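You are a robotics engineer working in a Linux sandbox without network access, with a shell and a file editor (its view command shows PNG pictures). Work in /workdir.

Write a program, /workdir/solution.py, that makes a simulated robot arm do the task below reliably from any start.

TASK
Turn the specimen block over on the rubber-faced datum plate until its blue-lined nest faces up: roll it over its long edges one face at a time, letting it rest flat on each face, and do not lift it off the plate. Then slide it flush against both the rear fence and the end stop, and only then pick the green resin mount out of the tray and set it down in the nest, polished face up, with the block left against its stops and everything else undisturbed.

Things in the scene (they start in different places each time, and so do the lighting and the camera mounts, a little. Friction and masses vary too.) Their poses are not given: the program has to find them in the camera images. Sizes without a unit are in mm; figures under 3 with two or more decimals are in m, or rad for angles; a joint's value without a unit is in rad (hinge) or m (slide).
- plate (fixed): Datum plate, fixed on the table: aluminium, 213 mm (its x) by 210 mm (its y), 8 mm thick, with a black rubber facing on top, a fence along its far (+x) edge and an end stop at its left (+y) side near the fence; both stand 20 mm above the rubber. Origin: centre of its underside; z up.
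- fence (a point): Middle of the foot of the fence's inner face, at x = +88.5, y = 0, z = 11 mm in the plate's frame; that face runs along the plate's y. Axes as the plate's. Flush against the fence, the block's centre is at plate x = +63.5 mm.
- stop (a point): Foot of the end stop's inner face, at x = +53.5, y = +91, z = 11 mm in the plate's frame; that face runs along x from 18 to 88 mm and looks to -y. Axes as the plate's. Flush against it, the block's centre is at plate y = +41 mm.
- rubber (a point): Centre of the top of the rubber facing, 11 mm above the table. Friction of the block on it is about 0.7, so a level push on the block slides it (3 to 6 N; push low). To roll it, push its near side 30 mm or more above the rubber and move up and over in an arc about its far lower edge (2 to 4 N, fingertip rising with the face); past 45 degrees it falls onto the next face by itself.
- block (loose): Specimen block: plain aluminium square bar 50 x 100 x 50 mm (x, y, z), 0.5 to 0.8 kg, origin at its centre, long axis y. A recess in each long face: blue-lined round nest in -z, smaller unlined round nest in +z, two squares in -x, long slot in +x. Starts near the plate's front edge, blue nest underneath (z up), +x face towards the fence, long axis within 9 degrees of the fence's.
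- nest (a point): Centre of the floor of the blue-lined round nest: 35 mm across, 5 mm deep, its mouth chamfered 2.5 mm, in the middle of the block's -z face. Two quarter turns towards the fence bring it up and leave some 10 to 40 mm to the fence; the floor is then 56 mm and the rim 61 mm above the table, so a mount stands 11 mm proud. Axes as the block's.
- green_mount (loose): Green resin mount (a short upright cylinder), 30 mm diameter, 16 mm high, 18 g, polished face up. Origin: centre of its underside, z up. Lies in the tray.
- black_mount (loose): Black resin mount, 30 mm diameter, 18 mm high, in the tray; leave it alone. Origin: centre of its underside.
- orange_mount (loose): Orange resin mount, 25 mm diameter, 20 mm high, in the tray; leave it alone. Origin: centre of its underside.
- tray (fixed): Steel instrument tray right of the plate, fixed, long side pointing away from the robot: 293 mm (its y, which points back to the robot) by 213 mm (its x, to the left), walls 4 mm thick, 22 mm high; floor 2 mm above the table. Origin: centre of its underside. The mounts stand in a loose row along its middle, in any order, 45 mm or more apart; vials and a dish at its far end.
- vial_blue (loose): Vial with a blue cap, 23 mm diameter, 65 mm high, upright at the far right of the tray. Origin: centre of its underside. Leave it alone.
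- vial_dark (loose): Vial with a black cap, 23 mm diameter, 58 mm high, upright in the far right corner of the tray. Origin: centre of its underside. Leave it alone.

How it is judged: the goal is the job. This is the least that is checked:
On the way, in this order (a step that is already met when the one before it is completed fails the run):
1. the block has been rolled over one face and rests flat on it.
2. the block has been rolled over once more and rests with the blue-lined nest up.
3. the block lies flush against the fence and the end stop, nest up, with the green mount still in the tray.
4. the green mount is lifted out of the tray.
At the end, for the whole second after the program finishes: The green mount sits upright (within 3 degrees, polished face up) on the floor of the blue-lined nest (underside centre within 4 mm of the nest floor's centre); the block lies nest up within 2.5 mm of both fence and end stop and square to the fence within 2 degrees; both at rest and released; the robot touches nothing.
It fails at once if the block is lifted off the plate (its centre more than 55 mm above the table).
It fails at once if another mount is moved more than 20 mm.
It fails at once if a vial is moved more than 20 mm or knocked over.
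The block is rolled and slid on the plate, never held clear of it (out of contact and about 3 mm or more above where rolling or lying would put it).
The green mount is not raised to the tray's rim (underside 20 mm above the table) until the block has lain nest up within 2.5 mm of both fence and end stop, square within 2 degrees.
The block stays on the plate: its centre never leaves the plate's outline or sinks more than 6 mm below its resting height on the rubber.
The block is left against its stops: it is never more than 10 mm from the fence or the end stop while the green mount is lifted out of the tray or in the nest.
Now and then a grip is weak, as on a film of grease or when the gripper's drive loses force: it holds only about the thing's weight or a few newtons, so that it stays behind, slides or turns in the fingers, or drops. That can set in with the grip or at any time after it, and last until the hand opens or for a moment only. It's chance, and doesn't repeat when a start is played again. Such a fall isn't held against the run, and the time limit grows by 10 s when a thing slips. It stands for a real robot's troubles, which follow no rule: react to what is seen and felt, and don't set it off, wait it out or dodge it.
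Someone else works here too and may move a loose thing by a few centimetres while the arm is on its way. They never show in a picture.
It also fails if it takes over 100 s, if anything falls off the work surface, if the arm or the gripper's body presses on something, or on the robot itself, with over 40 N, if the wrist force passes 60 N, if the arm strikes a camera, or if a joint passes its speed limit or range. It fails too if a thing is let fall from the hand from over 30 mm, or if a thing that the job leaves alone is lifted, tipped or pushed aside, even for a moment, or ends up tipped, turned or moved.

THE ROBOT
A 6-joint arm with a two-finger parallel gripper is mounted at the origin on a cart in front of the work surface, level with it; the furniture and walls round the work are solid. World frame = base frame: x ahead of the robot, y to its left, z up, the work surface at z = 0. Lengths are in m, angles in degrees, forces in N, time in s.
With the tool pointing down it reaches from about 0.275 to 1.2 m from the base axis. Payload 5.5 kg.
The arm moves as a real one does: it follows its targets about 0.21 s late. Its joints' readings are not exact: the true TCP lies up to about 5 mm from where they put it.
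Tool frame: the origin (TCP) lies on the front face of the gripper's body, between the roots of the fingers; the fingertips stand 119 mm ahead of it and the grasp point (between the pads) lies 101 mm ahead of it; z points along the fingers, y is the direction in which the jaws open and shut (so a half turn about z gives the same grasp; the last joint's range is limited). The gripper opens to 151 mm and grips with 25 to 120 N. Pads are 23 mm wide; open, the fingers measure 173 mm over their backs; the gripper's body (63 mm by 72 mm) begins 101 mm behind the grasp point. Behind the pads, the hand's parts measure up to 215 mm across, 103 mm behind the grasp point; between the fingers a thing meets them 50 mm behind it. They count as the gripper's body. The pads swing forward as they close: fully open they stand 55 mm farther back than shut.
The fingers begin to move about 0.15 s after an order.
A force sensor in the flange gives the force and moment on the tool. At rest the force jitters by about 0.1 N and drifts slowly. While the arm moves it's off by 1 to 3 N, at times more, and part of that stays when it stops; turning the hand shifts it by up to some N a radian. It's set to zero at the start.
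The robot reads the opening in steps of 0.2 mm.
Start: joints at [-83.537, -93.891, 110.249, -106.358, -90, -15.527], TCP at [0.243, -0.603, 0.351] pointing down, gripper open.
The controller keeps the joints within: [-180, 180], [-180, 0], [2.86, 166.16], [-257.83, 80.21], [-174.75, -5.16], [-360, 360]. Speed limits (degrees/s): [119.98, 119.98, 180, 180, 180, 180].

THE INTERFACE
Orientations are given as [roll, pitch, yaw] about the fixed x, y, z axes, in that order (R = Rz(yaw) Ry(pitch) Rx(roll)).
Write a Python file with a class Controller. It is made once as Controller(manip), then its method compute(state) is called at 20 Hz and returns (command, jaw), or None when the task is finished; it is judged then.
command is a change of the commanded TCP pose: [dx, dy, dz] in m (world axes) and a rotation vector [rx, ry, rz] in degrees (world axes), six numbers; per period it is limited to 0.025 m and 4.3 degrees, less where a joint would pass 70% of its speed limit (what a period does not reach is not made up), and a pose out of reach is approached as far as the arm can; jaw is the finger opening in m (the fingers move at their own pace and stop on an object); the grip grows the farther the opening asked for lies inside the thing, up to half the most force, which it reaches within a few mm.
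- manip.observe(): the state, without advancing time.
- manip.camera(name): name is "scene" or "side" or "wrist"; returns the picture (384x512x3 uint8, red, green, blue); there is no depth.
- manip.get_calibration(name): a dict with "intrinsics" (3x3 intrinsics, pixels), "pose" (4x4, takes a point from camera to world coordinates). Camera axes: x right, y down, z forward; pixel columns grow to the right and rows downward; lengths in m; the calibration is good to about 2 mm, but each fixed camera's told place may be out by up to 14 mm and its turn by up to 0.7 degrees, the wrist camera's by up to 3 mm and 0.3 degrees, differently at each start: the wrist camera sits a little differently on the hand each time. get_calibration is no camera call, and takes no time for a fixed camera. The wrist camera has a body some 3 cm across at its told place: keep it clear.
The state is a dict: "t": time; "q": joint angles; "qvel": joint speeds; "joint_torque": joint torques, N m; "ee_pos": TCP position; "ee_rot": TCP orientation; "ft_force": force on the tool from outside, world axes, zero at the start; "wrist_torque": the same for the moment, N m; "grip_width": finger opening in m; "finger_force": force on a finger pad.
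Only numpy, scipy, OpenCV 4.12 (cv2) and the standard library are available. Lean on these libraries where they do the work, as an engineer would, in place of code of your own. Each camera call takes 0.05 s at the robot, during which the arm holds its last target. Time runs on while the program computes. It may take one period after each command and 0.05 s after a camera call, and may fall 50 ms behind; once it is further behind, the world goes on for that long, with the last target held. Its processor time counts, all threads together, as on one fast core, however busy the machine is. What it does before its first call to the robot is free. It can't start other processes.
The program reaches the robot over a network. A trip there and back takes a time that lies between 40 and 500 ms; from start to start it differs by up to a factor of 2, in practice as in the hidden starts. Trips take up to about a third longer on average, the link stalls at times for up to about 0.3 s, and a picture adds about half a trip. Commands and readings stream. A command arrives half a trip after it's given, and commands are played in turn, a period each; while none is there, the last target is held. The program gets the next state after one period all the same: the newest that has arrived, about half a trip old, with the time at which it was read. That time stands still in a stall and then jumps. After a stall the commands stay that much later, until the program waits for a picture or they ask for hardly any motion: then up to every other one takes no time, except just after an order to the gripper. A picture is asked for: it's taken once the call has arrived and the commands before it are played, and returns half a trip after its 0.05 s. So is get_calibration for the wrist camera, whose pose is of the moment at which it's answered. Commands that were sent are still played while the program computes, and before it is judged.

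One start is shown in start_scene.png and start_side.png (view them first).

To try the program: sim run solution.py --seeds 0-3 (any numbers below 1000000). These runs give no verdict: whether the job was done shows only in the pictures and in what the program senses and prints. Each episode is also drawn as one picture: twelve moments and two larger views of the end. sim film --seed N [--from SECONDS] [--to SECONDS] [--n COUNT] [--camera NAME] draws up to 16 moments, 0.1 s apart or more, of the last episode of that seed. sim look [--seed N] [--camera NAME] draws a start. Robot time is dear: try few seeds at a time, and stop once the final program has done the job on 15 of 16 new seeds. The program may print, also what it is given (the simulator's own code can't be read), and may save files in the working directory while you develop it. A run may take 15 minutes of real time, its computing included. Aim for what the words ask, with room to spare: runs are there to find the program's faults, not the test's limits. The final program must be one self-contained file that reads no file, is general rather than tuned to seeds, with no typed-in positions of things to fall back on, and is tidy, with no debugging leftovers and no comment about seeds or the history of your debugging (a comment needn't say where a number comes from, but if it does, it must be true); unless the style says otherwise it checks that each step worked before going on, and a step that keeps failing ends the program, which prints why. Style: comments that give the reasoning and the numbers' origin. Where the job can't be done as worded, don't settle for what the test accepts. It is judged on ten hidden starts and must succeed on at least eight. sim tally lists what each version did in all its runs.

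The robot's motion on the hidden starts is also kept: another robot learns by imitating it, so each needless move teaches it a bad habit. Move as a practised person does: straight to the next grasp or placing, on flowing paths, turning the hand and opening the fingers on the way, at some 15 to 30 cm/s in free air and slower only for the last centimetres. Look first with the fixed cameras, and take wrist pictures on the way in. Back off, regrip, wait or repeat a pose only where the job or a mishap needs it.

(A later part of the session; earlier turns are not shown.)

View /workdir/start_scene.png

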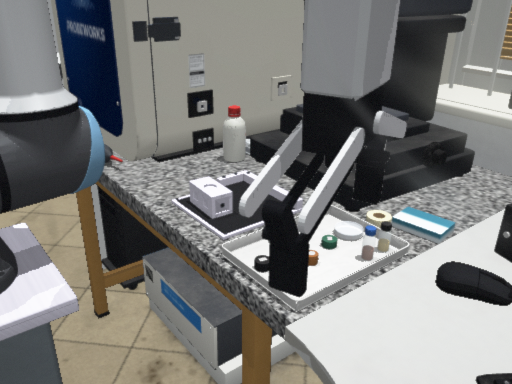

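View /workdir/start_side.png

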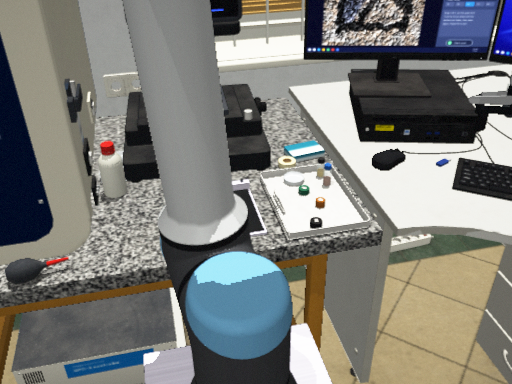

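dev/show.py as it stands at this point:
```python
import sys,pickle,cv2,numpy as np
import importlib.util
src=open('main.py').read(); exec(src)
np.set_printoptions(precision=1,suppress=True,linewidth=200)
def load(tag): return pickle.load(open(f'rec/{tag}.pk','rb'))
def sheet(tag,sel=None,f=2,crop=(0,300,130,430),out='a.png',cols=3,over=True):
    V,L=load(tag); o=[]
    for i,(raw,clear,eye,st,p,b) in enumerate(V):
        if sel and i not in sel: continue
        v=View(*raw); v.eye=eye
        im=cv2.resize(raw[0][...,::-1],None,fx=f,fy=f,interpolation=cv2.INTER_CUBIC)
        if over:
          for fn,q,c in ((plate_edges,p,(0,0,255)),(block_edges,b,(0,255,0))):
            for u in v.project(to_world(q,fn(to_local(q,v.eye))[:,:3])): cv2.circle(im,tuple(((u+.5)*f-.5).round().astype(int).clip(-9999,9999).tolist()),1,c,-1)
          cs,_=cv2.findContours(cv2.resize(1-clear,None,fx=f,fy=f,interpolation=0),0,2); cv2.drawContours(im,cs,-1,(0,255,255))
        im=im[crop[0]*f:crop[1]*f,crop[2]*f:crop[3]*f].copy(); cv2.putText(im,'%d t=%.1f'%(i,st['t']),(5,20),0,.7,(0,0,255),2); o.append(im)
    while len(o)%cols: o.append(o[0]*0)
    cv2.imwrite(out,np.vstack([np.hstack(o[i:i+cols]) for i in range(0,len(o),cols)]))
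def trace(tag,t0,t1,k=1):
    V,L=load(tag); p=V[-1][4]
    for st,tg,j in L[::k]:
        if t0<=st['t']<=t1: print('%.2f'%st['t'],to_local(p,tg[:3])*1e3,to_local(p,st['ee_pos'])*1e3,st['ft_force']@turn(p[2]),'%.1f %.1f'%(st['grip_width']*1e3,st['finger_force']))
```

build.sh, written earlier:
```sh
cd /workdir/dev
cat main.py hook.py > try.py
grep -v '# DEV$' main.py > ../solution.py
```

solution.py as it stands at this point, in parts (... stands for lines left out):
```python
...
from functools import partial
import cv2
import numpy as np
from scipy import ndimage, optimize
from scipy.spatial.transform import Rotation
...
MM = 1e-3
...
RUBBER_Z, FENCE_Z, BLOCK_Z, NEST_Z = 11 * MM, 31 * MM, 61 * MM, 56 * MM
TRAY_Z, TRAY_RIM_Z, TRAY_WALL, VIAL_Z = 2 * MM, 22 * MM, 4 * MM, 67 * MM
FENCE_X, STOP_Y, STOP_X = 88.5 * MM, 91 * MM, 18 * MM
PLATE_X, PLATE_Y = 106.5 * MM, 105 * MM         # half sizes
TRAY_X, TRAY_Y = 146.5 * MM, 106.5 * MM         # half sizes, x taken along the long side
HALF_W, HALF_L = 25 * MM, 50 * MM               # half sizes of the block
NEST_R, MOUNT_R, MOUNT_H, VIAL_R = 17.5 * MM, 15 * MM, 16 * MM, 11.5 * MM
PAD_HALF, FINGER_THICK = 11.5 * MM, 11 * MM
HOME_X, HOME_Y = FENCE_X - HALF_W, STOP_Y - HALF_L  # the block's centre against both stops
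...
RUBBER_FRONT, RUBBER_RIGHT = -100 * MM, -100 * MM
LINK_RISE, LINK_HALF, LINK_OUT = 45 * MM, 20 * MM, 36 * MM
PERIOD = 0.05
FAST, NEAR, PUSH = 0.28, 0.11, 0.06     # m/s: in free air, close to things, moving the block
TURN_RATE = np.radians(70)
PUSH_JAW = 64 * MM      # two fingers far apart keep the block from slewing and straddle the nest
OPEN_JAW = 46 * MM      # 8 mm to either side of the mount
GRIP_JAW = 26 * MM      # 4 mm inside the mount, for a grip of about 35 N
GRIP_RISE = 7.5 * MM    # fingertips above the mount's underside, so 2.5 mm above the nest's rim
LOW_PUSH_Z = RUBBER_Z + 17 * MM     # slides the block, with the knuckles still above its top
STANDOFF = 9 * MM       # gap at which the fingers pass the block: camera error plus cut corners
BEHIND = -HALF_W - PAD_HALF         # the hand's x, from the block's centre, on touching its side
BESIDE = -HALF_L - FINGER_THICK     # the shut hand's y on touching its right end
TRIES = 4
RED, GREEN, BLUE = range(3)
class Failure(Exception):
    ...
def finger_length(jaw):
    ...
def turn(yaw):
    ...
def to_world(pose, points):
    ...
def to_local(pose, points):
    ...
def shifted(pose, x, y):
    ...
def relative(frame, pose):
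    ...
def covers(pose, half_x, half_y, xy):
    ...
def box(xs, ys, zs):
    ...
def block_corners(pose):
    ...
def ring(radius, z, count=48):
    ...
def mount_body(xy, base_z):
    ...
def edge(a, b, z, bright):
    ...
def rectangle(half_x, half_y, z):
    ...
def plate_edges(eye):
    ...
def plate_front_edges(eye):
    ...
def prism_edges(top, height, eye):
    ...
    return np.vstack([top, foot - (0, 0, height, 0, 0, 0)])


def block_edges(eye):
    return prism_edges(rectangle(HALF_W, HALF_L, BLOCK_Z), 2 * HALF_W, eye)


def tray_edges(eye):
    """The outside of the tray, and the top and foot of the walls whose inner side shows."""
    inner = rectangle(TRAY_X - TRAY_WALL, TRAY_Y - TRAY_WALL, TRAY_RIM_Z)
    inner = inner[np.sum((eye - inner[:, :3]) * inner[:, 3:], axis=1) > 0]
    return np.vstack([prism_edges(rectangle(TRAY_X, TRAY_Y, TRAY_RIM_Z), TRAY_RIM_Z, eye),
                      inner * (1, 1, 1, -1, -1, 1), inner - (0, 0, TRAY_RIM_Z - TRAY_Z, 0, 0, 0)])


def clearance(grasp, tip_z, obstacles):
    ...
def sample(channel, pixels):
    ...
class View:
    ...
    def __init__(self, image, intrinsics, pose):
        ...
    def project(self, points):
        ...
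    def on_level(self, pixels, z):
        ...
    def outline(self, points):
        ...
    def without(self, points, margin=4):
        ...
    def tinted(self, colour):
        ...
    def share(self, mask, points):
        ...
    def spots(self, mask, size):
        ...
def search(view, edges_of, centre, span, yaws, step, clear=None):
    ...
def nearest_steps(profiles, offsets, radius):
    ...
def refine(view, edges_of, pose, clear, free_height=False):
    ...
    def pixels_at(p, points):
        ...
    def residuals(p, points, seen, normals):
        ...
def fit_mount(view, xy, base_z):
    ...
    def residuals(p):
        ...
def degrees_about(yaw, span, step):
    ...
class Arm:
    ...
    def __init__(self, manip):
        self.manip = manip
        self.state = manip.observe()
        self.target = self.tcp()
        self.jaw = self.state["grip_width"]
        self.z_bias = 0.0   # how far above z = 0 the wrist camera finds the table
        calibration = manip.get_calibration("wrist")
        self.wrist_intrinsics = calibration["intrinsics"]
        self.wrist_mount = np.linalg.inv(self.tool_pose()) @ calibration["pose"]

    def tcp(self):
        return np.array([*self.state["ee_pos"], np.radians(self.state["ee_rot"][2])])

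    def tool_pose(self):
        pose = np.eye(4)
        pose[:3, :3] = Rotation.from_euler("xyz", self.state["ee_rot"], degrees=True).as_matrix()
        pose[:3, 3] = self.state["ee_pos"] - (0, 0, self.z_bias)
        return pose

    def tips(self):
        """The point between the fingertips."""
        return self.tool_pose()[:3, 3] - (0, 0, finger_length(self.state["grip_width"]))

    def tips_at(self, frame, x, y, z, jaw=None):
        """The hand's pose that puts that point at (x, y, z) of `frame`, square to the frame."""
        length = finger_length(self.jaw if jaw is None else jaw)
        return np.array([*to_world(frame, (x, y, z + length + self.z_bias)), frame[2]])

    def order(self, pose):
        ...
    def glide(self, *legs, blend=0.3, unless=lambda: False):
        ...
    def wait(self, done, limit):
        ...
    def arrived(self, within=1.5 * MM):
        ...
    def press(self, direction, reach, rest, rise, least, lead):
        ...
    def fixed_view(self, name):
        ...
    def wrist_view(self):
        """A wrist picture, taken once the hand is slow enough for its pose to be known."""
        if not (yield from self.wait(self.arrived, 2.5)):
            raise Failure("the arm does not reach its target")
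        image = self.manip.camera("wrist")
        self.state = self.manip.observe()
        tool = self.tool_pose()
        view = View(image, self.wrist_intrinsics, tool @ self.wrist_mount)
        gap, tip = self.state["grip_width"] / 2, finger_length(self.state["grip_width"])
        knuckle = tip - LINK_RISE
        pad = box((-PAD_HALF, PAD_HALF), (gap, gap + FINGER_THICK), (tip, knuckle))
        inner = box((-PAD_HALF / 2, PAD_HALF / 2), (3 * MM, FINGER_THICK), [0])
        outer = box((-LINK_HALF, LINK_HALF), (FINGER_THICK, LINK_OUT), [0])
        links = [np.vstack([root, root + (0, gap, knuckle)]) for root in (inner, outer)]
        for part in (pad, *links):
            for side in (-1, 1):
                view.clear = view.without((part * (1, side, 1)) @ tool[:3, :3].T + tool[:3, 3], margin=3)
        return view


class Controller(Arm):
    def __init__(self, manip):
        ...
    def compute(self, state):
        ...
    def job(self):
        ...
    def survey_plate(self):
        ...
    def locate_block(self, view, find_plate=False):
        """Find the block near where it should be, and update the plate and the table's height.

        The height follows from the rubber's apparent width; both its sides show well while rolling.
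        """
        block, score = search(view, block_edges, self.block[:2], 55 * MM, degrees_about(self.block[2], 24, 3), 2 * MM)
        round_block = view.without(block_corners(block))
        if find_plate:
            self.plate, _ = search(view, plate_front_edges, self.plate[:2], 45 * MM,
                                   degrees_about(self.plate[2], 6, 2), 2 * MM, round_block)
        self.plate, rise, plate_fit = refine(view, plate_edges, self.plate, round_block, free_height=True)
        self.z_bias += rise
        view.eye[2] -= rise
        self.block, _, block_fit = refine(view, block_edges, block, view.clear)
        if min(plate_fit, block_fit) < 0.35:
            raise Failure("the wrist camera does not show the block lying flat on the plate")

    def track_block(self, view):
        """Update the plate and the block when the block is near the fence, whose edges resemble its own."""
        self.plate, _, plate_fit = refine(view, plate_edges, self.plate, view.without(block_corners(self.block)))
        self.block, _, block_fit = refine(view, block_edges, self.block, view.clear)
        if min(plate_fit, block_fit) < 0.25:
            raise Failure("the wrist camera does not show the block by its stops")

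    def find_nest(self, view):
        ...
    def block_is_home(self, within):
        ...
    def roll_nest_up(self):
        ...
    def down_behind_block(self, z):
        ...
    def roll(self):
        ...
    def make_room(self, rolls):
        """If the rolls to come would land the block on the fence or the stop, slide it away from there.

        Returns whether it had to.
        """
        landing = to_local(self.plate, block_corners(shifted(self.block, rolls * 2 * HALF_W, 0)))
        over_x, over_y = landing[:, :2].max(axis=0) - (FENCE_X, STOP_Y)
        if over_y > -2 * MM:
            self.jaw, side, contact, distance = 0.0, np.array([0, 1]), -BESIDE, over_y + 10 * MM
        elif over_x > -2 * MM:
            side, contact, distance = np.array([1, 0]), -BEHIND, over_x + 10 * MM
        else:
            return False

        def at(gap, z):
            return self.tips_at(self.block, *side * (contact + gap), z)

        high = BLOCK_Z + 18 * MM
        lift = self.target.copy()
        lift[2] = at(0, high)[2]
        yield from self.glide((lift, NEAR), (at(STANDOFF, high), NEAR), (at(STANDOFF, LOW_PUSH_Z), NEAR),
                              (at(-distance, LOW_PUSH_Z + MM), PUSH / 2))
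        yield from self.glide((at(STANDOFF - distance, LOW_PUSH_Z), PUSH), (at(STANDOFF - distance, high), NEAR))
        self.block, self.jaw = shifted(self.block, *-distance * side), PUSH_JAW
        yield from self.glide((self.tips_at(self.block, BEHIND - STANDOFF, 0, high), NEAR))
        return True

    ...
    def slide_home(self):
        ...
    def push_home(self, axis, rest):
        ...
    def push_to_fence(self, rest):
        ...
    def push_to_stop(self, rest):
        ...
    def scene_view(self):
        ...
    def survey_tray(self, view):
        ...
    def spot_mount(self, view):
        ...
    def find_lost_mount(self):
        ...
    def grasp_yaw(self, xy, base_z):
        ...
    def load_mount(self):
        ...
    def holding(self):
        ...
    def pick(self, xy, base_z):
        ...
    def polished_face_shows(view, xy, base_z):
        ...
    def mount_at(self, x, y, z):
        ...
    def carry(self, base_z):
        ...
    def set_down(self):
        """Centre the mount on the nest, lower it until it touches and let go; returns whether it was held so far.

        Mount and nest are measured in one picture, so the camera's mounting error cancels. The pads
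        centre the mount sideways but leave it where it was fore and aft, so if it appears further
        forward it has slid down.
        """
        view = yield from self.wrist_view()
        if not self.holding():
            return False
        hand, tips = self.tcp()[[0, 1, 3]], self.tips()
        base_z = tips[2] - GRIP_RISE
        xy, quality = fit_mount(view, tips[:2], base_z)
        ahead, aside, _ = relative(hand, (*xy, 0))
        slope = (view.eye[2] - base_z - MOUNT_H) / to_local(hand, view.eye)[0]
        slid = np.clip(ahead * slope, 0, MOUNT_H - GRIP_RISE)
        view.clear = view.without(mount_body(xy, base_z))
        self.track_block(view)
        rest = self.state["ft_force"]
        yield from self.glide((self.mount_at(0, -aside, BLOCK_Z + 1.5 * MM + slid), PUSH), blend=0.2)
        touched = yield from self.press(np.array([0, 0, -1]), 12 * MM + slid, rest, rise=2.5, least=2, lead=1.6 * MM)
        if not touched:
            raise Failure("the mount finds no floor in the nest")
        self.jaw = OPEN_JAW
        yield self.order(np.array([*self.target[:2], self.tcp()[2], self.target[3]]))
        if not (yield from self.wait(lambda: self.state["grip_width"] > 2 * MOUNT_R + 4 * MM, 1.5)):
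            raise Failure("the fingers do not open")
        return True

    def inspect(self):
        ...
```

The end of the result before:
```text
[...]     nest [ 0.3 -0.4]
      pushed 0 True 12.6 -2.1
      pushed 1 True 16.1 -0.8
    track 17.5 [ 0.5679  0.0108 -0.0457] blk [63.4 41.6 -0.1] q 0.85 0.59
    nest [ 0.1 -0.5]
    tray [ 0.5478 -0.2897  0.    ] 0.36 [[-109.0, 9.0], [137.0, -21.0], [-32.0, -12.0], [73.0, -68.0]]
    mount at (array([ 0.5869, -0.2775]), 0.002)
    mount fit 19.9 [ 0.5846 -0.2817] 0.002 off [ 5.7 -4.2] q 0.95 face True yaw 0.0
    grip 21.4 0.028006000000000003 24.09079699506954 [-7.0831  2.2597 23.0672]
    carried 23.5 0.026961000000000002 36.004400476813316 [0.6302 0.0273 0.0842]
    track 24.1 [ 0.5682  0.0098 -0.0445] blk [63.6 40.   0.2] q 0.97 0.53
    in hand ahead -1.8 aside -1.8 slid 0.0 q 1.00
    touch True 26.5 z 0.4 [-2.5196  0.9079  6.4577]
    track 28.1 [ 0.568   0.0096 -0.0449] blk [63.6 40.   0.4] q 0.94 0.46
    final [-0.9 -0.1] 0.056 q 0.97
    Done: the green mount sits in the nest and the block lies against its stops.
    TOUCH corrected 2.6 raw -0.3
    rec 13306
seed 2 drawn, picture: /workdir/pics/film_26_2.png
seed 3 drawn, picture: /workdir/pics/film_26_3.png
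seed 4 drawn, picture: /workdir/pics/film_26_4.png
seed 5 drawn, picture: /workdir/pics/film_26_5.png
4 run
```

```bash
cd /workdir/dev; python3 -c "
from show import *
trace('04641',20.7,21.3); trace('04641',24.3,25.6); trace('07514',24.9,25.7); trace('07514',4.5,6.1,2);trace('07514',13.2,16.2,2)
sheet('04641',[7,8],f=3,crop=(30,270,150,450),cols=2); a=cv2.imread('a.png')
sheet('07514',[7,8],f=3,crop=(30,270,150,450),cols=2); b=cv2.imread('a.png')
cv2.imwrite('a.png',np.vstack([a,b]))"
```

View /workdir/dev/a.png

```text
20.73 [ -15.3 -260.5  126.1] [ -15.4 -260.5  126.7] [-0.7  1.5 -0.3] 46.0 0.0
20.78 [ -15.3 -260.5  126.1] [ -15.4 -260.5  126.5] [-0.4  1.6 -0.3] 43.5 0.0
20.83 [ -15.3 -260.5  126.1] [ -15.3 -260.5  126.3] [-0.3  1.5 -0.2] 35.7 0.0
20.88 [ -15.3 -260.5  126.2] [ -15.3 -260.5  126.3] [-6.3  4.8 21.4] 28.0 22.5
20.93 [ -15.3 -260.5  126.7] [ -15.3 -260.6  126.5] [-7.2  7.1 16.8] 27.2 34.8
20.98 [ -15.3 -260.5  127.9] [ -15.3 -260.5  126.5] [-7.1  6.3 15.8] 27.0 35.0
21.03 [ -15.3 -260.5  130.2] [ -15.3 -260.5  126.5] [-7.2  6.6 15.7] 27.0 35.0
21.08 [ -15.3 -260.5  133.8] [ -15.3 -260.5  126.6] [-6.7  6.5 14.8] 27.0 34.9
21.13 [ -15.3 -260.5  138.6] [ -15.3 -260.5  126.6] [-5.   4.6  9.7] 27.0 34.5
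21.18 [ -15.2 -260.2  144.5] [ -15.3 -260.5  126.8] [-0.7  1.8 -0.2] 27.0 34.0
21.23 [ -15.  -259.1  150.7] [ -15.4 -260.4  127.4] [-0.9  2.2 -0.8] 27.0 34.0
21.28 [ -14.3 -256.5  156.8] [ -15.4 -260.4  128.7] [-0.6  2.1 -1.1] 27.0 34.0
24.34 [ 63.9  43.1 184.9] [ 63.9  43.1 186.3] [-0.2  1.4  0.4] 27.0 34.0
24.39 [ 63.9  43.1 184.6] [ 63.9  43.1 186.1] [-0.   1.4  0. ] 27.0 34.0
24.44 [ 63.9  43.1 184.4] [ 63.9  43.1 185.9] [-0.   1.4  0.2] 27.0 34.0
24.49 [ 63.9  43.1 184.2] [ 63.9  43.1 185.7] [0.1 1.4 0.4] 27.0 33.9
24.54 [ 63.9  43.1 184. ] [ 63.9  43.1 185.5] [-0.1  1.6  0.7] 27.0 33.9
24.59 [ 63.9  43.1 183.7] [ 63.9  43.1 185.3] [0.1 1.4 0.5] 28.8 10.6
24.64 [ 63.9  43.1 183.5] [ 63.9  43.1 185.1] [-0.1  1.3  0.5] 29.7 2.6
24.69 [ 63.9  43.1 183.3] [ 63.9  43.1 184.9] [-0.1  1.2  0.5] 29.9 1.0
24.74 [ 63.9  43.1 183.1] [ 63.9  43.1 184.7] [-0.2  1.5  0.7] 29.9 0.8
24.79 [ 63.9  43.1 182.8] [ 63.9  43.1 184.4] [-0.2  1.4  0.6] 29.9 0.9
24.84 [ 63.9  43.1 182.6] [ 64.   43.1 184.2] [-0.4  1.7  0.5] 29.7 1.2
24.89 [ 63.9  43.1 182.4] [ 64.   43.1 184. ] [0.2 1.1 0.4] 29.7 1.3
24.94 [ 63.9  43.1 182.2] [ 64.   43.1 183.8] [0.  1.6 0.3] 29.7 1.3
24.99 [ 63.9  43.1 181.9] [ 64.   43.1 183.5] [-0.3  1.9  0.6] 29.7 1.4
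25.04 [ 63.9  43.1 181.7] [ 64.   43.1 183.3] [-0.2  1.9  0.5] 29.7 1.4
25.09 [ 63.9  43.1 183.1] [ 64.   43.1 183.1] [-7.3  1.9 18.3] 27.6 24.8
25.14 [ 63.9  43.1 183.1] [ 64.1  43.  183.3] [-9.9  3.2 18.9] 27.0 32.4
25.19 [ 63.9  43.1 183.1] [ 64.1  43.  183.2] [-12.3   3.1  22.6] 27.0 32.7
25.24 [ 63.9  43.1 183.1] [ 64.1  43.  183.2] [-14.5   3.4  27.4] 27.0 33.2
25.29 [ 63.9  43.1 183.1] [ 64.1  43.  183.2] [-14.6   3.3  25.9] 27.0 33.0
25.34 [ 63.9  43.1 183.1] [ 64.1  43.1 183.3] [-11.5   2.5  19.9] 27.0 32.4
25.39 [ 63.9  43.1 183.1] [ 64.1  43.1 183.1] [-0.2  1.8  0.2] 33.4 0.0
25.44 [ 63.9  43.  183.4] [ 64.   43.1 183. ] [-0.5  1.7  0.3] 41.4 0.0
25.49 [ 63.9  42.9 184.7] [ 64.   43.1 183. ] [-0.5  1.3  0.3] 45.8 0.0
25.54 [ 63.9  42.7 187.4] [ 64.   43.1 183. ] [-0.5  1.5  0.5] 46.0 0.0
25.59 [ 63.9  42.4 191.7] [ 63.9  43.1 183.1] [-0.6  1.4  0.3] 46.0 0.0
24.94 [ 63.6  41.3 181.8] [ 63.6  41.3 183.3] [-1.4  0.4 -0.5] 27.0 33.2
24.99 [ 63.6  41.3 181.6] [ 63.6  41.3 183.1] [-1.9  0.7 -0.6] 27.0 33.2
25.04 [ 63.6  41.3 181.3] [ 63.6  41.3 182.8] [-1.5  0.9 -0.1] 27.0 33.2
25.09 [ 63.6  41.3 181.1] [ 63.6  41.3 182.6] [-1.5  0.3 -0.2] 27.0 33.2
25.14 [ 63.6  41.3 180.9] [ 63.6  41.3 182.4] [-1.7  0.2 -0.1] 27.0 33.2
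25.19 [ 63.6  41.3 180.6] [ 63.6  41.3 182.1] [-1.7  0.5 -0.5] 27.0 33.2
25.24 [ 63.6  41.3 180.4] [ 63.6  41.3 181.9] [-1.4  0.8 -0.4] 27.0 33.2
25.29 [ 63.6  41.3 181.8] [ 63.7  41.3 181.8] [-4.2  1.7  6.7] 27.0 33.8
25.34 [ 63.6  41.3 181.8] [ 63.7  41.3 181.7] [-7.8  2.2 11.8] 27.0 34.3
25.39 [ 63.6  41.3 181.8] [ 63.7  41.3 181.6] [-10.4   2.8  16.9] 27.0 34.8
25.44 [ 63.6  41.3 181.8] [ 63.8  41.3 181.6] [-12.4   3.3  20.4] 27.0 35.2
25.49 [ 63.6  41.3 181.8] [ 63.7  41.3 181.6] [-10.2   2.5  15.6] 27.0 34.7
25.54 [ 63.6  41.3 181.8] [ 63.7  41.3 181.7] [-1.  -0.1 -0.4] 29.7 2.0
25.59 [ 63.6  41.3 182.1] [ 63.7  41.3 181.6] [-1.8  0.4  0. ] 37.2 0.0
25.64 [ 63.6  41.3 183.3] [ 63.7  41.3 181.6] [-1.5  0.4 -0.3] 44.9 0.0
25.69 [ 63.6  41.2 186.1] [ 63.6  41.3 181.6] [-1.4  0.   0.1] 46.0 0.0
4.50 [-100.2   -1.9  161.8] [-112.2   -0.9  159.3] [-2.2  0.3 -0.9] 64.0 0.0
4.60 [-96.4  -2.2 166.4] [-108.8   -1.1  156.9] [-1.5 -0.  -0.5] 64.0 0.0
4.70 [-92.2  -2.6 170.6] [-105.3   -1.4  157.9] [-7.8  0.9  1.4] 64.0 3.0
4.80 [-87.6  -3.1 174.4] [-101.8   -1.7  160.9] [-8.1  0.8  1. ] 64.0 3.2
4.90 [-82.6  -3.6 177.7] [-97.9  -2.  165. ] [-8.4  1.   2.4] 64.0 3.3
5.00 [-77.3  -4.1 180.5] [-93.5  -2.5 169. ] [-4.4  0.3 -1. ] 64.0 1.2
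5.10 [-71.8  -4.6 182.8] [-88.9  -2.9 172.9] [-3.1 -0.2 -0.8] 64.0 0.7
5.20 [-66.1  -5.2 184.5] [-84.   -3.4 176.3] [-3.2  0.2 -0.9] 64.0 0.5
5.30 [-60.3  -5.7 185.8] [-78.8  -3.9 179.3] [-2.6  0.3 -0.9] 64.0 0.4
5.40 [-54.8  -6.2 186.5] [-73.4  -4.5 181.8] [-2.3  0.3 -0. ] 64.0 0.3
5.50 [-51.6  -6.6 186.7] [-67.7  -5.  183.7] [-2.3  0.  -0.8] 64.0 0.1
5.60 [-51.   -6.6 186.7] [-62.   -5.6 185.1] [-1.5 -0.  -0.4] 64.0 0.0
5.70 [-52.6  -6.5 186.5] [-57.   -6.1 186. ] [-1.6  0.7 -0.1] 64.0 0.0
5.80 [-58.6  -5.9 185.4] [-53.8  -6.4 186.5] [-1.1  0.1 -0.5] 64.0 0.0
5.90 [-63.9  -5.4 184.4] [-52.5  -6.5 186.6] [-1.5  0.4 -0.4] 64.0 0.0
6.00 [-64.9  -5.3 184.3] [-54.   -6.4 186.3] [-1.6  0.3 -0.5] 64.0 0.0
6.10 [-64.9  -5.3 184.3] [-58.   -6.  185.5] [-1.2 -0.1 -0.4] 64.0 0.0
13.22 [ 26.4 -89.1 146.7] [ 18.2 -61.5 144.2] [-2.1  0.  -0.2] 0.0 0.0
13.32 [ 37.1 -89.4 146.8] [ 18.5 -72.1 145.1] [-2.6 -0.6  0.4] 0.0 0.0
13.42 [ 48.  -89.4 146.8] [ 20.9 -80.6 146. ] [-2.9 -0.7 -0. ] 0.0 0.0
13.52 [ 56.9 -88.2 146.8] [ 26.8 -85.5 146.4] [-2.4 -0.5 -0.8] 0.0 0.0
13.62 [ 60.2 -84.1 146.8] [ 35.4 -87.9 146.7] [-2.2 -0.7 -0.9] 0.0 0.0
13.72 [ 60.3 -78.2 146.8] [ 44.9 -88.7 146.8] [-2.1 -0.6 -0.7] 0.0 0.0
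13.82 [ 60.2 -72.2 146.8] [ 52.7 -87.5 146.9] [-0.7 -1.1 -0.1] 0.0 0.0
13.92 [ 60.2 -66.2 146.8] [ 57.1 -84.1 146.8] [-1.2 -0.1 -0.5] 0.0 0.0
14.02 [ 60.1 -60.2 146.8] [ 59.  -79.2 146.8] [-1.6  0.  -0.1] 0.0 0.0
14.12 [ 60.  -54.2 146.8] [ 59.7 -74.1 146.8] [-6.4 -7.7  0.6] -0.0 3.7
14.22 [ 59.9 -48.2 146.8] [ 59.8 -68.5 146.8] [-7.5 -9.2  1.4] -0.0 4.5
14.32 [ 59.8 -42.2 146.8] [ 59.8 -62.6 146.8] [-7.3 -9.5  1.6] -0.0 4.5
14.42 [ 59.7 -36.2 146.8] [ 59.8 -56.6 146.8] [-6.9 -8.9  1.4] -0.0 4.2
14.52 [ 59.6 -30.2 146.8] [ 59.7 -50.6 146.8] [-6.5 -8.   0.8] -0.0 3.8
14.62 [ 59.6 -24.9 146.8] [ 59.7 -44.5 146.8] [-5.2 -7.7  0.2] -0.0 3.4
14.72 [ 59.5 -22.4 146.8] [ 59.7 -38.5 146.8] [-5.2 -6.3  0.3] -0.0 2.9
14.82 [ 59.5 -22.1 146.8] [ 59.6 -32.6 146.8] [-4.1 -5.9 -0.2] -0.0 2.5
14.92 [ 59.5 -22.1 146.8] [ 59.6 -27.7 146.8] [-3.5 -5.5 -1. ] -0.0 2.2
15.02 [ 59.5 -21.6 146.8] [ 59.5 -24.7 146.8] [-3.2 -5.2 -1. ] -0.0 2.1
15.12 [ 59.5 -20.7 146.8] [ 59.5 -23.4 146.8] [-2.4 -5.1 -0.8] -0.0 2.0
15.22 [ 59.5 -19.8 146.8] [ 59.5 -22.7 146.8] [-2.6 -5.3 -0.7] -0.0 2.0
15.32 [ 59.5 -18.9 146.8] [ 59.5 -22.1 146.8] [-2.7 -4.9 -1. ] -0.0 2.0
15.42 [ 59.5 -18.1 146.8] [ 59.5 -21.3 146.8] [-2.2 -4.9 -0.7] -0.0 2.0
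15.52 [ 59.5 -17.3 146.8] [ 59.5 -20.5 146.9] [-2.4 -8.4 -1.1] -0.0 3.5
15.62 [ 59.5 -18.1 146.8] [ 59.6 -20.  147. ] [ -3.9 -14.   -0.3] -0.0 6.1
15.72 [ 59.5 -21.9 146.9] [ 59.6 -19.6 147.1] [ -5.1 -19.6   0.3] -0.0 8.6
15.82 [ 59.5 -27.6 150.5] [ 59.6 -19.5 147.2] [ -5.9 -20.1   0.4] -0.0 9.1
15.92 [ 59.5 -33.  161.9] [ 59.6 -20.2 147.2] [-4.5 -9.7  1. ] -0.0 4.7
16.02 [ 59.5 -38.2 177.1] [ 59.5 -22.3 147.7] [-1.9  0.  -1.5] -0.0 0.0
16.12 [ 59.5 -42.4 189.7] [ 59.4 -26.6 152. ] [-2.4  0.6 -1.8] -0.0 0.0
```

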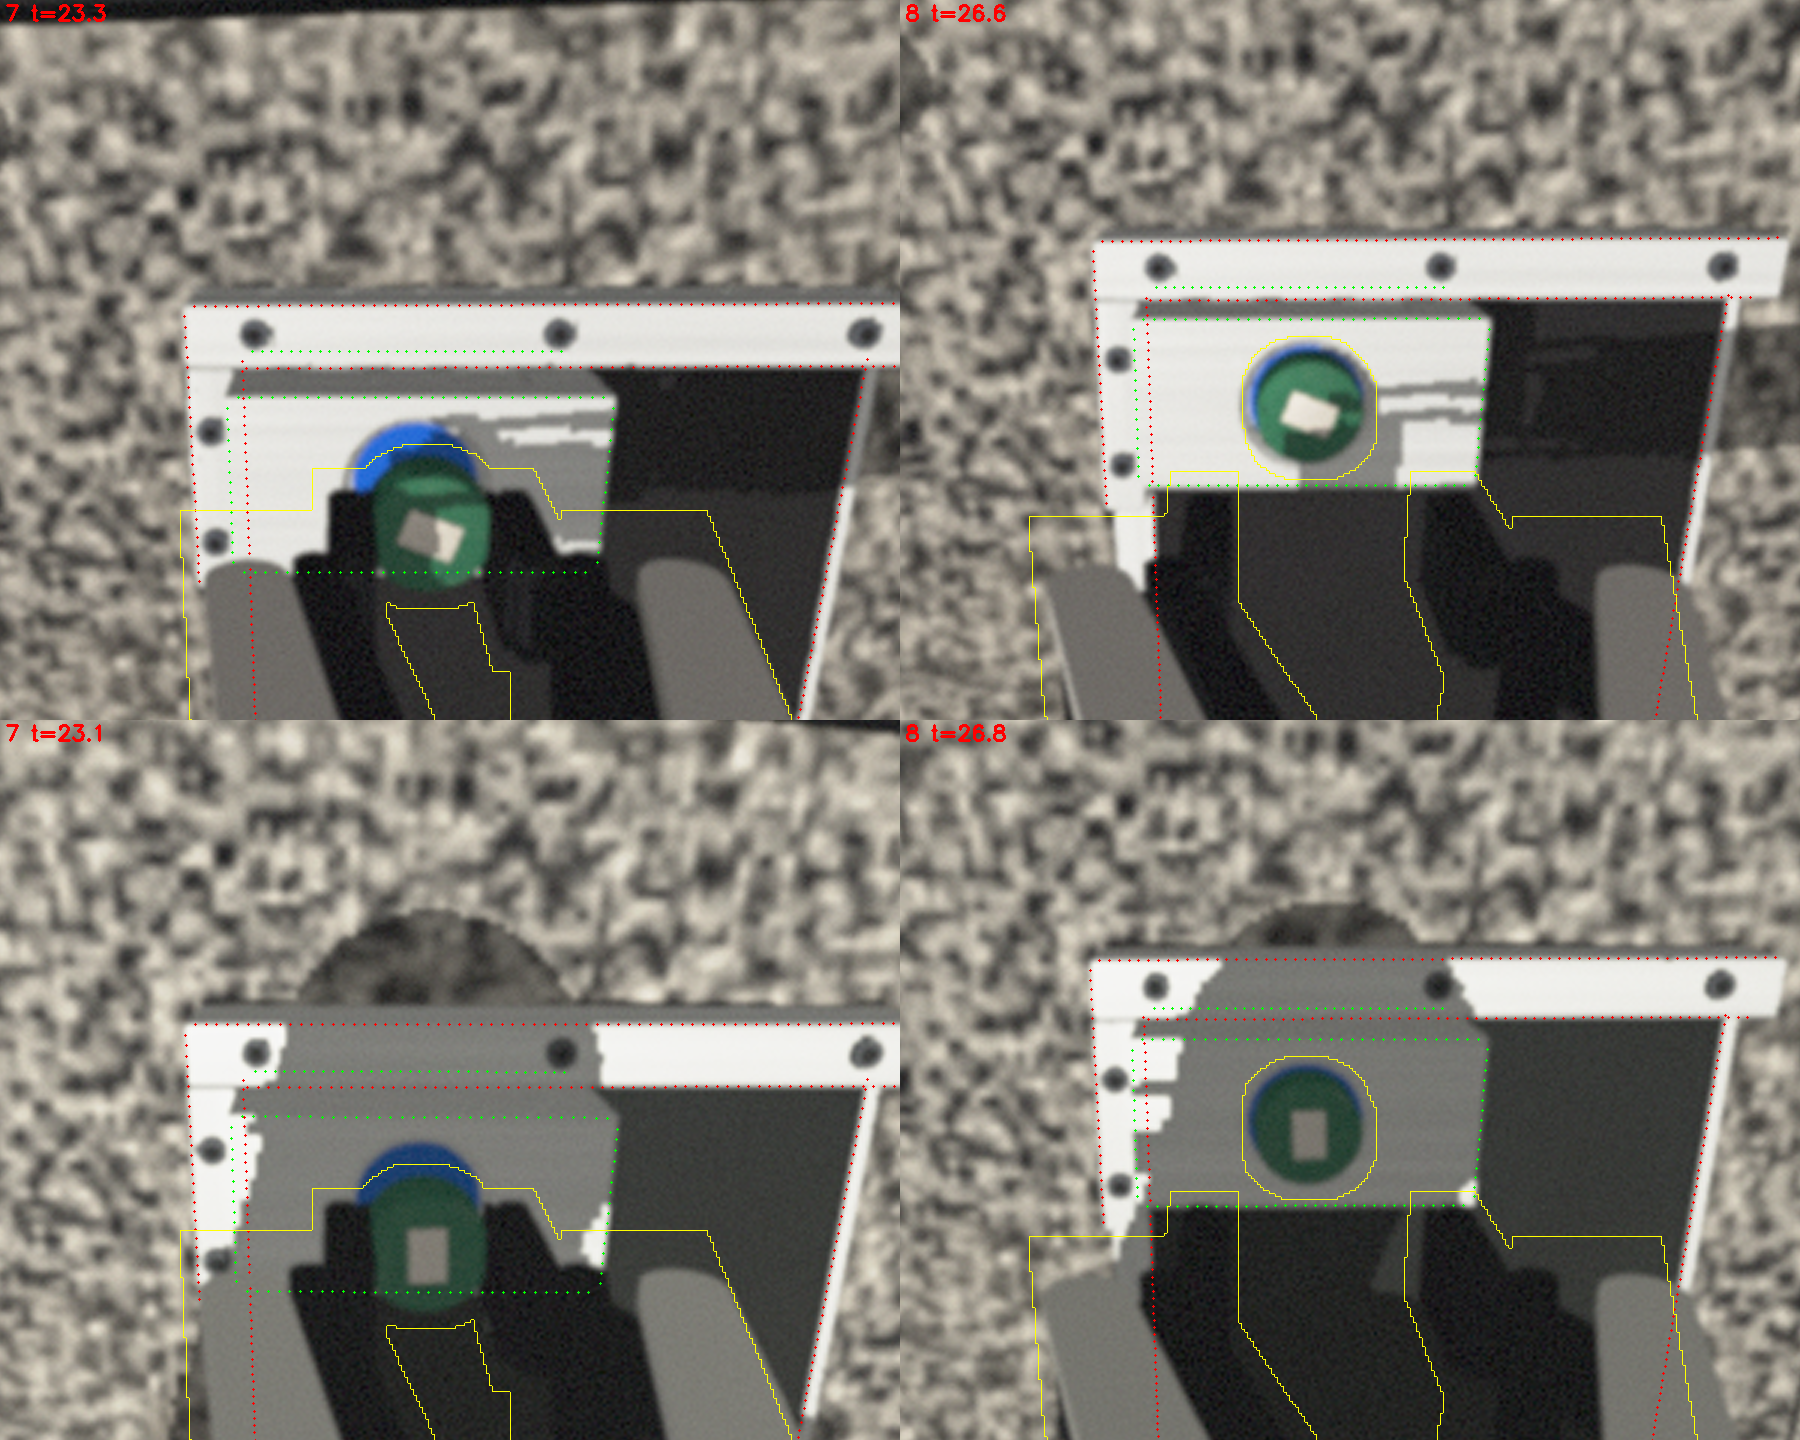

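```bash
cd /workdir/dev; cat > ed.py <<'E'
s=open('main.py').read()
def rep(a,b,n=1):
    global s
    assert s.count(a)==n,(s.count(a),a)
    s=s.replace(a,b)
def between(a,b,new):
    global s
    i=s.index(a); j=s.index(b,i); s=s[:i]+new+s[j:]
def save(): open('main.py','w').write(s)
E
python3 - <<'E'
exec(open('ed.py').read())
rep("self.z_bias = 0.0   # how far above z = 0 the wrist camera finds the table","self.z_bias = 0.0   # how much too high the wrist camera's told place is")
rep('self.state["ee_pos"] - (0, 0, self.z_bias)','self.state["ee_pos"]')
rep('self.tool_pose()[:3, 3] - (0, 0, finger','self.state["ee_pos"] - (0, 0, finger')
rep("z + length + self.z_bias","z + length")
rep("""        tool = self.tool_pose()
""","""        tool = self.tool_pose()
        tool[2, 3] -= self.z_bias
""")
rep("update the plate and the table's height.","update the plate and the camera's height.")
rep('''def tray_edges(eye):''','''def stopped_block_edges(eye):
    """The block in its corner: the fence hides its far foot, and its left end merges with the stop."""
    edges = block_edges(eye)
    hidden = (edges[:, 2] < FENCE_Z) & (edges[:, 3] < 0) | (edges[:, 4] < 0)
    return edges[~hidden]


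def tray_edges(eye):''')
rep("refine(view, block_edges, self.block, view.clear)","refine(view, stopped_block_edges, self.block, view.clear)")
rep("if min(plate_fit, block_fit) < 0.25:","if min(plate_fit, block_fit) < 0.2:")
rep("over_y > -2 * MM","over_y > -3 * MM"); rep("over_x > -2 * MM","over_x > -4 * MM")
rep("lead=1.6 * MM","lead=1.4 * MM")
rep("self.tcp()[2], self.target[3]]))","self.tcp()[2] + 0.5 * MM, self.target[3]]))")
save()
E
sed -i "s/print('TOUCH.*/print('TOUCH raw %.1f' % (z*1e3))/" touch.py
sh build.sh; cat try.py touch.py > try2.py; cd ..; sim run dev/try2.py --seeds 6-13 | grep -v -e nest -e drawn -e 'mount at'
```

```text
seed 6: ran (33.55 s, 0.57 s of it while the program computed)
  peaks (forces smoothed over 0.04 s; joint_speed as a share of its limit): {'wrist_N': 38.45, 'joint_speed': 0.3}
  printed:
    survey [ 0.572 -0.008  0.   ] [ 0.518  -0.005  -0.0524] 0.5403577 0.7447945
    look 4.0 [ 0.5581 -0.0283 -0.0206] zb 0.4 blk [-53.5   0.3  -2.4] q 0.98 0.77 0.76
    look 7.1 [ 0.5585 -0.0286 -0.0212] zb 0.6 blk [-4.2 -0.8 -2.3] q 0.88 0.84 0.85
    look 9.9 [ 0.5586 -0.0288 -0.021 ] zb 0.8 blk [45.6 -2.6 -2.3] q 0.95 0.84 0.78
      pushed 0 True 12.7 -0.3
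      pushed 1 True 15.9 0.1
    track 17.4 [ 0.5581 -0.0284 -0.0213] blk [63.2 40.3 -0.1] q 0.85 0.85
    tray [ 0.5525 -0.305   0.0349] 0.36 [[43.0, 11.0], [77.0, -75.0]]
    mount fit 20.0 [ 0.4439 -0.3083] 0.002 off [8.5 3.9] q 0.99 face True yaw 0.0
    grip 21.5 0.027170000000000003 31.375531554222107 [-10.8309   6.0642  20.135 ]
    carried 23.7 0.026961000000000002 33.010627403855324 [ 0.6121 -0.0082  0.0843]
    track 24.2 [ 0.5584 -0.0297 -0.0194] blk [63.6 40.5 -0.1] q 0.97 1.00
    in hand ahead -0.3 aside -1.6 slid 0.0 q 1.00
    touch True 26.7 z 0.7 [-1.738   1.083   4.0553]
    track 28.3 [ 0.5582 -0.0298 -0.0198] blk [63.5 40.4 -0.1] q 0.92 1.00
    final [ 0.  -0.1] 0.056 q 0.99
    TOUCH raw -0.3
    rec 22195
seed 7: ran (32.62 s, 0.62 s of it while the program computed)
  peaks (forces smoothed over 0.04 s; joint_speed as a share of its limit): {'wrist_N': 36.11, 'joint_speed': 0.32}
  printed:
    survey [ 0.556   0.012  -0.0524] [0.493 0.03  0.   ] 0.48861998 0.7258452
    look 3.9 [ 0.5603  0.0203 -0.0536] zb -1.4 blk [-65.8  10.1   5.3] q 0.98 0.80 0.68
    look 6.7 [ 0.5594  0.0195 -0.0536] zb -1.1 blk [-15.3  16.    5.5] q 0.93 0.85 0.65
    look 9.5 [ 0.5604  0.0191 -0.0555] zb -0.4 blk [33.7 20.4  5.8] q 0.68 0.85 0.89
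      pushed 0 True 12.9 0.5
      pushed 1 True 15.7 -1.0
    track 17.0 [ 0.5598  0.0195 -0.056 ] blk [63.8 40.8 -0.3] q 0.84 0.71
    tray [ 0.551  -0.2948 -0.0349] 0.29 [[-39.0, 3.0], [36.0, -3.0], [134.0, -22.0], [70.0, -69.0]]
    mount fit 19.4 [ 0.4562 -0.2931] 0.002 off [ 8.1 -5.1] q 0.99 face True yaw 0.0
    grip 20.9 0.028006000000000003 21.59203252696898 [-6.8374  5.3883 20.9651]
    carried 23.1 0.026961000000000002 32.98229791224003 [0.6194 0.0429 0.0843]
    track 23.6 [ 0.5606  0.0184 -0.0521] blk [63.8 40.4 -0.1] q 0.98 1.00
    in hand ahead -0.1 aside 0.0 slid 0.0 q 1.00
    touch True 26.0 z 0.7 [-1.3318  0.1491  4.5755]
    track 27.4 [ 0.56    0.0183 -0.053 ] blk [64.  40.3 -0.1] q 0.94 0.92
    final [-0.2 -0.1] 0.056 q 0.98
    TOUCH raw -0.3
    rec 13484
seed 8: ran (34.85 s, 0.57 s of it while the program computed)
  peaks (forces smoothed over 0.04 s; joint_speed as a share of its limit): {'wrist_N': 37.95, 'joint_speed': 0.31}
  printed:
    survey [0.564  0.016  0.1047] [0.507  0.004  0.0524] 0.6941467 0.7440387
    look 4.0 [0.5508 0.0274 0.0757] zb -1.3 blk [-55.5  -8.1  -1.9] q 0.98 0.68 0.83
    look 7.0 [0.5512 0.0269 0.075 ] zb -0.6 blk [-6.5 -9.9 -2.1] q 0.89 0.84 0.88
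    look 9.8 [0.5512 0.0268 0.0752] zb -0.4 blk [ 43.  -11.9  -2.3] q 0.93 0.85 0.87
      pushed 0 True 12.9 0.5
      pushed 1 True 16.2 -0.9
    track 17.5 [0.5507 0.0271 0.0739] blk [63.6 40.8  0.1] q 0.86 0.81
    tray [ 0.5463 -0.2909  0.    ] 0.32 [[-40.0, -20.0]]
    mount fit 20.2 [ 0.4505 -0.2949] 0.002 off [ 8.  -5.6] q 0.99 face True yaw 0.0
    grip 21.7 0.027170000000000003 31.485769897699356 [-1.3934  8.3328 20.6943]
    carried 24.0 0.02926 6.312888488173485 [0.6042 0.0555 0.0845]
    track 24.6 [0.5513 0.0264 0.075 ] blk [63.5 40.6 -0.1] q 0.97 1.00
    in hand ahead -0.7 aside -0.2 slid 0.0 q 1.00
    touch True 28.0 z -2.7 [-0.5684  0.6038  3.0463]
    track 29.6 [0.5511 0.0262 0.074 ] blk [63.4 40.4 -0.2] q 0.94 1.00
    final [0.1 0.1] 0.056 q 0.99
    TOUCH raw -0.3
    rec 07682
seed 9: ran (31.27 s, 0.6 s of it while the program computed)
  peaks (forces smoothed over 0.04 s; joint_speed as a share of its limit): {'wrist_N': 34.0, 'joint_speed': 0.3}
  printed:
    survey [ 0.576  -0.016   0.0524] [ 0.516  -0.004   0.2094] 0.4482805 0.7448287
    look 3.7 [ 0.5694 -0.0337  0.0752] zb -0.5 blk [-58.5  11.8   6.6] q 0.94 0.76 0.86
    look 6.7 [ 0.5695 -0.0341  0.0755] zb -0.0 blk [-8.4 18.5  6.6] q 0.99 0.81 0.92
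    look 9.4 [ 0.5694 -0.0345  0.0743] zb -0.1 blk [41.9 24.5  6.7] q 0.90 0.81 0.82
      pushed 0 True 11.9 -0.8
      pushed 1 True 14.7 1.0
    track 16.0 [ 0.5689 -0.0342  0.0745] blk [63.2 40.8 -0. ] q 0.98 0.84
    tray [ 0.5386 -0.3042 -0.0349] 0.32 [[-109.0, -10.0], [136.0, -21.0], [28.0, -0.0], [72.0, -70.0]]
    mount fit 18.3 [ 0.5065 -0.3137] 0.002 off [14.   7.9] q 0.95 face True yaw 0.0
    grip 19.7 0.027588 28.126273099333048 [-8.8051  8.5247 19.478 ]
    carried 21.9 0.026961000000000002 33.11299726366997 [ 0.624  -0.0025  0.0842]
    track 22.3 [ 0.5693 -0.0349  0.0754] blk [63.5 40.6 -0.1] q 0.99 1.00
    in hand ahead -1.5 aside -2.9 slid 0.0 q 0.99
    touch True 24.7 z 0.6 [-2.8571  0.6127  7.0883]
    track 26.1 [ 0.5691 -0.0351  0.0755] blk [63.5 40.5 -0.1] q 0.99 1.00
    final [-0.1  0.9] 0.056 q 0.98
    TOUCH raw -0.3
    rec 05770
seed 10: ran (32.59 s, 0.57 s of it while the program computed)
  peaks (forces smoothed over 0.04 s; joint_speed as a share of its limit): {'wrist_N': 36.08, 'joint_speed': 0.29}
  printed:
    survey [ 0.592  -0.02   -0.1047] [ 0.529 -0.032  0.   ] 0.4563229 0.6852516
    look 3.8 [ 0.5691 -0.0364 -0.0746] zb -3.3 blk [-61.9 -20.3   5.7] q 0.99 0.66 0.79
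    look 6.8 [ 0.5684 -0.0368 -0.0748] zb -3.1 blk [-12.3 -14.    5.7] q 0.93 0.84 0.79
    look 9.6 [ 0.5691 -0.0372 -0.0771] zb -2.8 blk [36.3 -9.   5.9] q 0.79 0.84 0.86
      pushed 0 True 13.0 2.1
      pushed 1 True 16.0 -2.6
    track 17.3 [ 0.569  -0.0367 -0.0766] blk [63.1 40.3  0.1] q 0.85 0.84
    tray [ 0.5467 -0.2967 -0.0349] 0.24 [[-115.0, 5.0], [76.0, -73.0]]
    mount fit 19.5 [ 0.5752 -0.2886] 0.002 off [11.  6.] q 0.99 face True yaw 0.0
    grip 20.9 0.026961000000000002 33.73173750936985 [-5.3448  2.5873 14.2498]
    carried 22.8 0.026961000000000002 33.1648188829422 [ 0.6317 -0.0185  0.0842]
    track 23.3 [ 0.5694 -0.0376 -0.0744] blk [63.5 39.9  0.2] q 0.98 0.91
    in hand ahead -1.2 aside 1.2 slid 0.0 q 1.00
    touch True 25.9 z -0.2 [0.0611 0.4368 2.181 ]
    track 27.4 [ 0.569  -0.0379 -0.0747] blk [63.7 39.9  0.3] q 0.95 0.95
    final [-1.   0.2] 0.056 q 0.97
    TOUCH raw -0.3
    rec 10684
seed 11: ran (39.57 s, 0.38 s of it while the program computed)
  peaks (forces smoothed over 0.04 s; joint_speed as a share of its limit): {'wrist_N': 23.53, 'joint_speed': 0.32}
  printed:
    survey [ 0.528  -0.032  -0.1047] [ 0.465  -0.011  -0.2094] 0.6608721 0.72806394
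    look 3.7 [ 0.543  -0.0154 -0.1046] zb -2.3 blk [-68.5  13.4  -6. ] q 0.98 0.84 0.93
    look 6.7 [ 0.5425 -0.0161 -0.1044] zb -1.8 blk [-19.    8.5  -6.1] q 0.99 0.84 0.87
    look 9.4 [ 0.5435 -0.0163 -0.105 ] zb -1.5 blk [28.9  3.2 -6.1] q 0.69 0.84 0.89
      pushed 0 True 12.9 2.4
      pushed 1 True 16.1 1.1
    track 17.4 [ 0.5436 -0.0164 -0.1062] blk [62.9 43.6 -0.1] q 0.86 0.82
      pushed 0 True 20.6 2.1
      pushed 1 True 23.1 1.3
    track 24.4 [ 0.5434 -0.0163 -0.1056] blk [63.1 43.7 -0. ] q 0.86 0.81
      pushed 0 True 27.6 2.3
      pushed 1 True 30.0 1.2
    track 31.3 [ 0.5436 -0.0163 -0.1055] blk [62.9 43.7 -0.1] q 0.86 0.82
      pushed 0 True 34.5 2.1
      pushed 1 True 36.9 1.0
    track 38.2 [ 0.5435 -0.0164 -0.1065] blk [63.  43.7 -0. ] q 0.86 0.82
    Stopped: the block will not lie flush against the fence and the stop.
    rec 11568
seed 12: ran (34.18 s, 0.63 s of it while the program computed)
  peaks (forces smoothed over 0.04 s; joint_speed as a share of its limit): {'wrist_N': 37.74, 'joint_speed': 0.32}
  printed:
    survey [ 0.548   0.008  -0.0524] [ 0.482  -0.001  -0.1571] 0.54141116 0.7537217
    look 4.0 [ 0.5505  0.0241 -0.0702] zb -0.3 blk [-65.1 -14.9  -6.2] q 0.98 0.81 0.78
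    look 7.0 [ 0.5499  0.0236 -0.0715] zb 0.1 blk [-13.9 -21.5  -6.3] q 0.95 0.85 0.88
    look 9.9 [ 0.5508  0.0235 -0.0716] zb 0.4 blk [ 35.6 -27.2  -6.5] q 0.93 0.85 0.85
      pushed 0 True 12.7 -1.3
      pushed 1 True 16.2 -1.2
    track 17.6 [ 0.5505  0.0239 -0.0711] blk [63.3 40.5 -0.2] q 0.86 0.89
    tray [ 0.5577 -0.2882  0.    ] 0.36 [[23.0, 16.0], [128.0, -21.0], [-44.0, -10.0], [65.0, -67.0]]
    mount fit 20.2 [ 0.4629 -0.2951] 0.002 off [ 8.6 -6.7] q 0.98 face True yaw 0.0
    grip 21.7 0.028006000000000003 21.59433522960171 [-4.1458  2.656  20.0746]
    carried 24.0 0.026961000000000002 33.04769195616245 [0.6088 0.041  0.0843]
    track 24.6 [ 0.5509  0.0231 -0.0715] blk [63.4 39.7  0.3] q 0.99 1.00
    in hand ahead -0.8 aside -0.5 slid 0.0 q 1.00
    touch True 27.1 z 0.6 [-2.8491  1.0887  5.3176]
    track 28.8 [ 0.5507  0.023  -0.0725] blk [63.4 39.6  0.5] q 0.94 0.89
    final [-0.1  0.2] 0.056 q 1.00
    TOUCH raw -0.3
    rec 17409
seed 13: ran (32.72 s, 0.57 s of it while the program computed)
  peaks (forces smoothed over 0.04 s; joint_speed as a share of its limit): {'wrist_N': 33.64, 'joint_speed': 0.32}
  printed:
    survey [ 0.568   0.016  -0.0524] [ 0.502   0.034  -0.1571] 0.5113689 0.667034
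    look 3.9 [ 0.5684  0.0136 -0.0493] zb -0.3 blk [-70.2  14.1  -7.9] q 1.00 0.76 0.85
    look 6.8 [ 0.5676  0.0134 -0.0496] zb -0.1 blk [-19.7   7.   -8. ] q 0.98 0.80 0.72
    look 9.5 [ 0.568   0.0131 -0.0501] zb 0.4 blk [29.7  0.2 -7.9] q 0.74 0.80 0.89
      pushed 0 True 12.5 -0.0
      pushed 1 True 15.8 1.7
    track 17.1 [ 0.5682  0.0134 -0.0494] blk [63.3 40.8 -0.4] q 0.98 0.91
    tray [ 0.5612 -0.2931  0.    ] 0.35 [[-104.0, -6.0], [142.0, -19.0], [24.0, 0.0], [73.0, -68.0]]
    mount fit 19.5 [ 0.5328 -0.3038] 0.002 off [8.4 0.4] q 0.97 face True yaw 0.0
    grip 20.9 0.027588 28.15802626311779 [-5.9191  3.1963 19.3871]
    carried 23.1 0.026961000000000002 33.20646844804287 [ 0.6184 -0.0041  0.0838]
    track 23.8 [ 0.5685  0.0127 -0.0497] blk [63.3 40.3 -0.1] q 0.99 0.98
    in hand ahead -1.0 aside -3.1 slid 0.0 q 1.00
    touch True 26.2 z 0.5 [-1.6788  0.721   4.8042]
    track 27.6 [ 0.5683  0.0124 -0.0494] blk [63.5 40.1  0.4] q 0.99 0.88
    final [-0.8  0.7] 0.056 q 1.00
    TOUCH raw -0.3
    rec 03209
8 run
```

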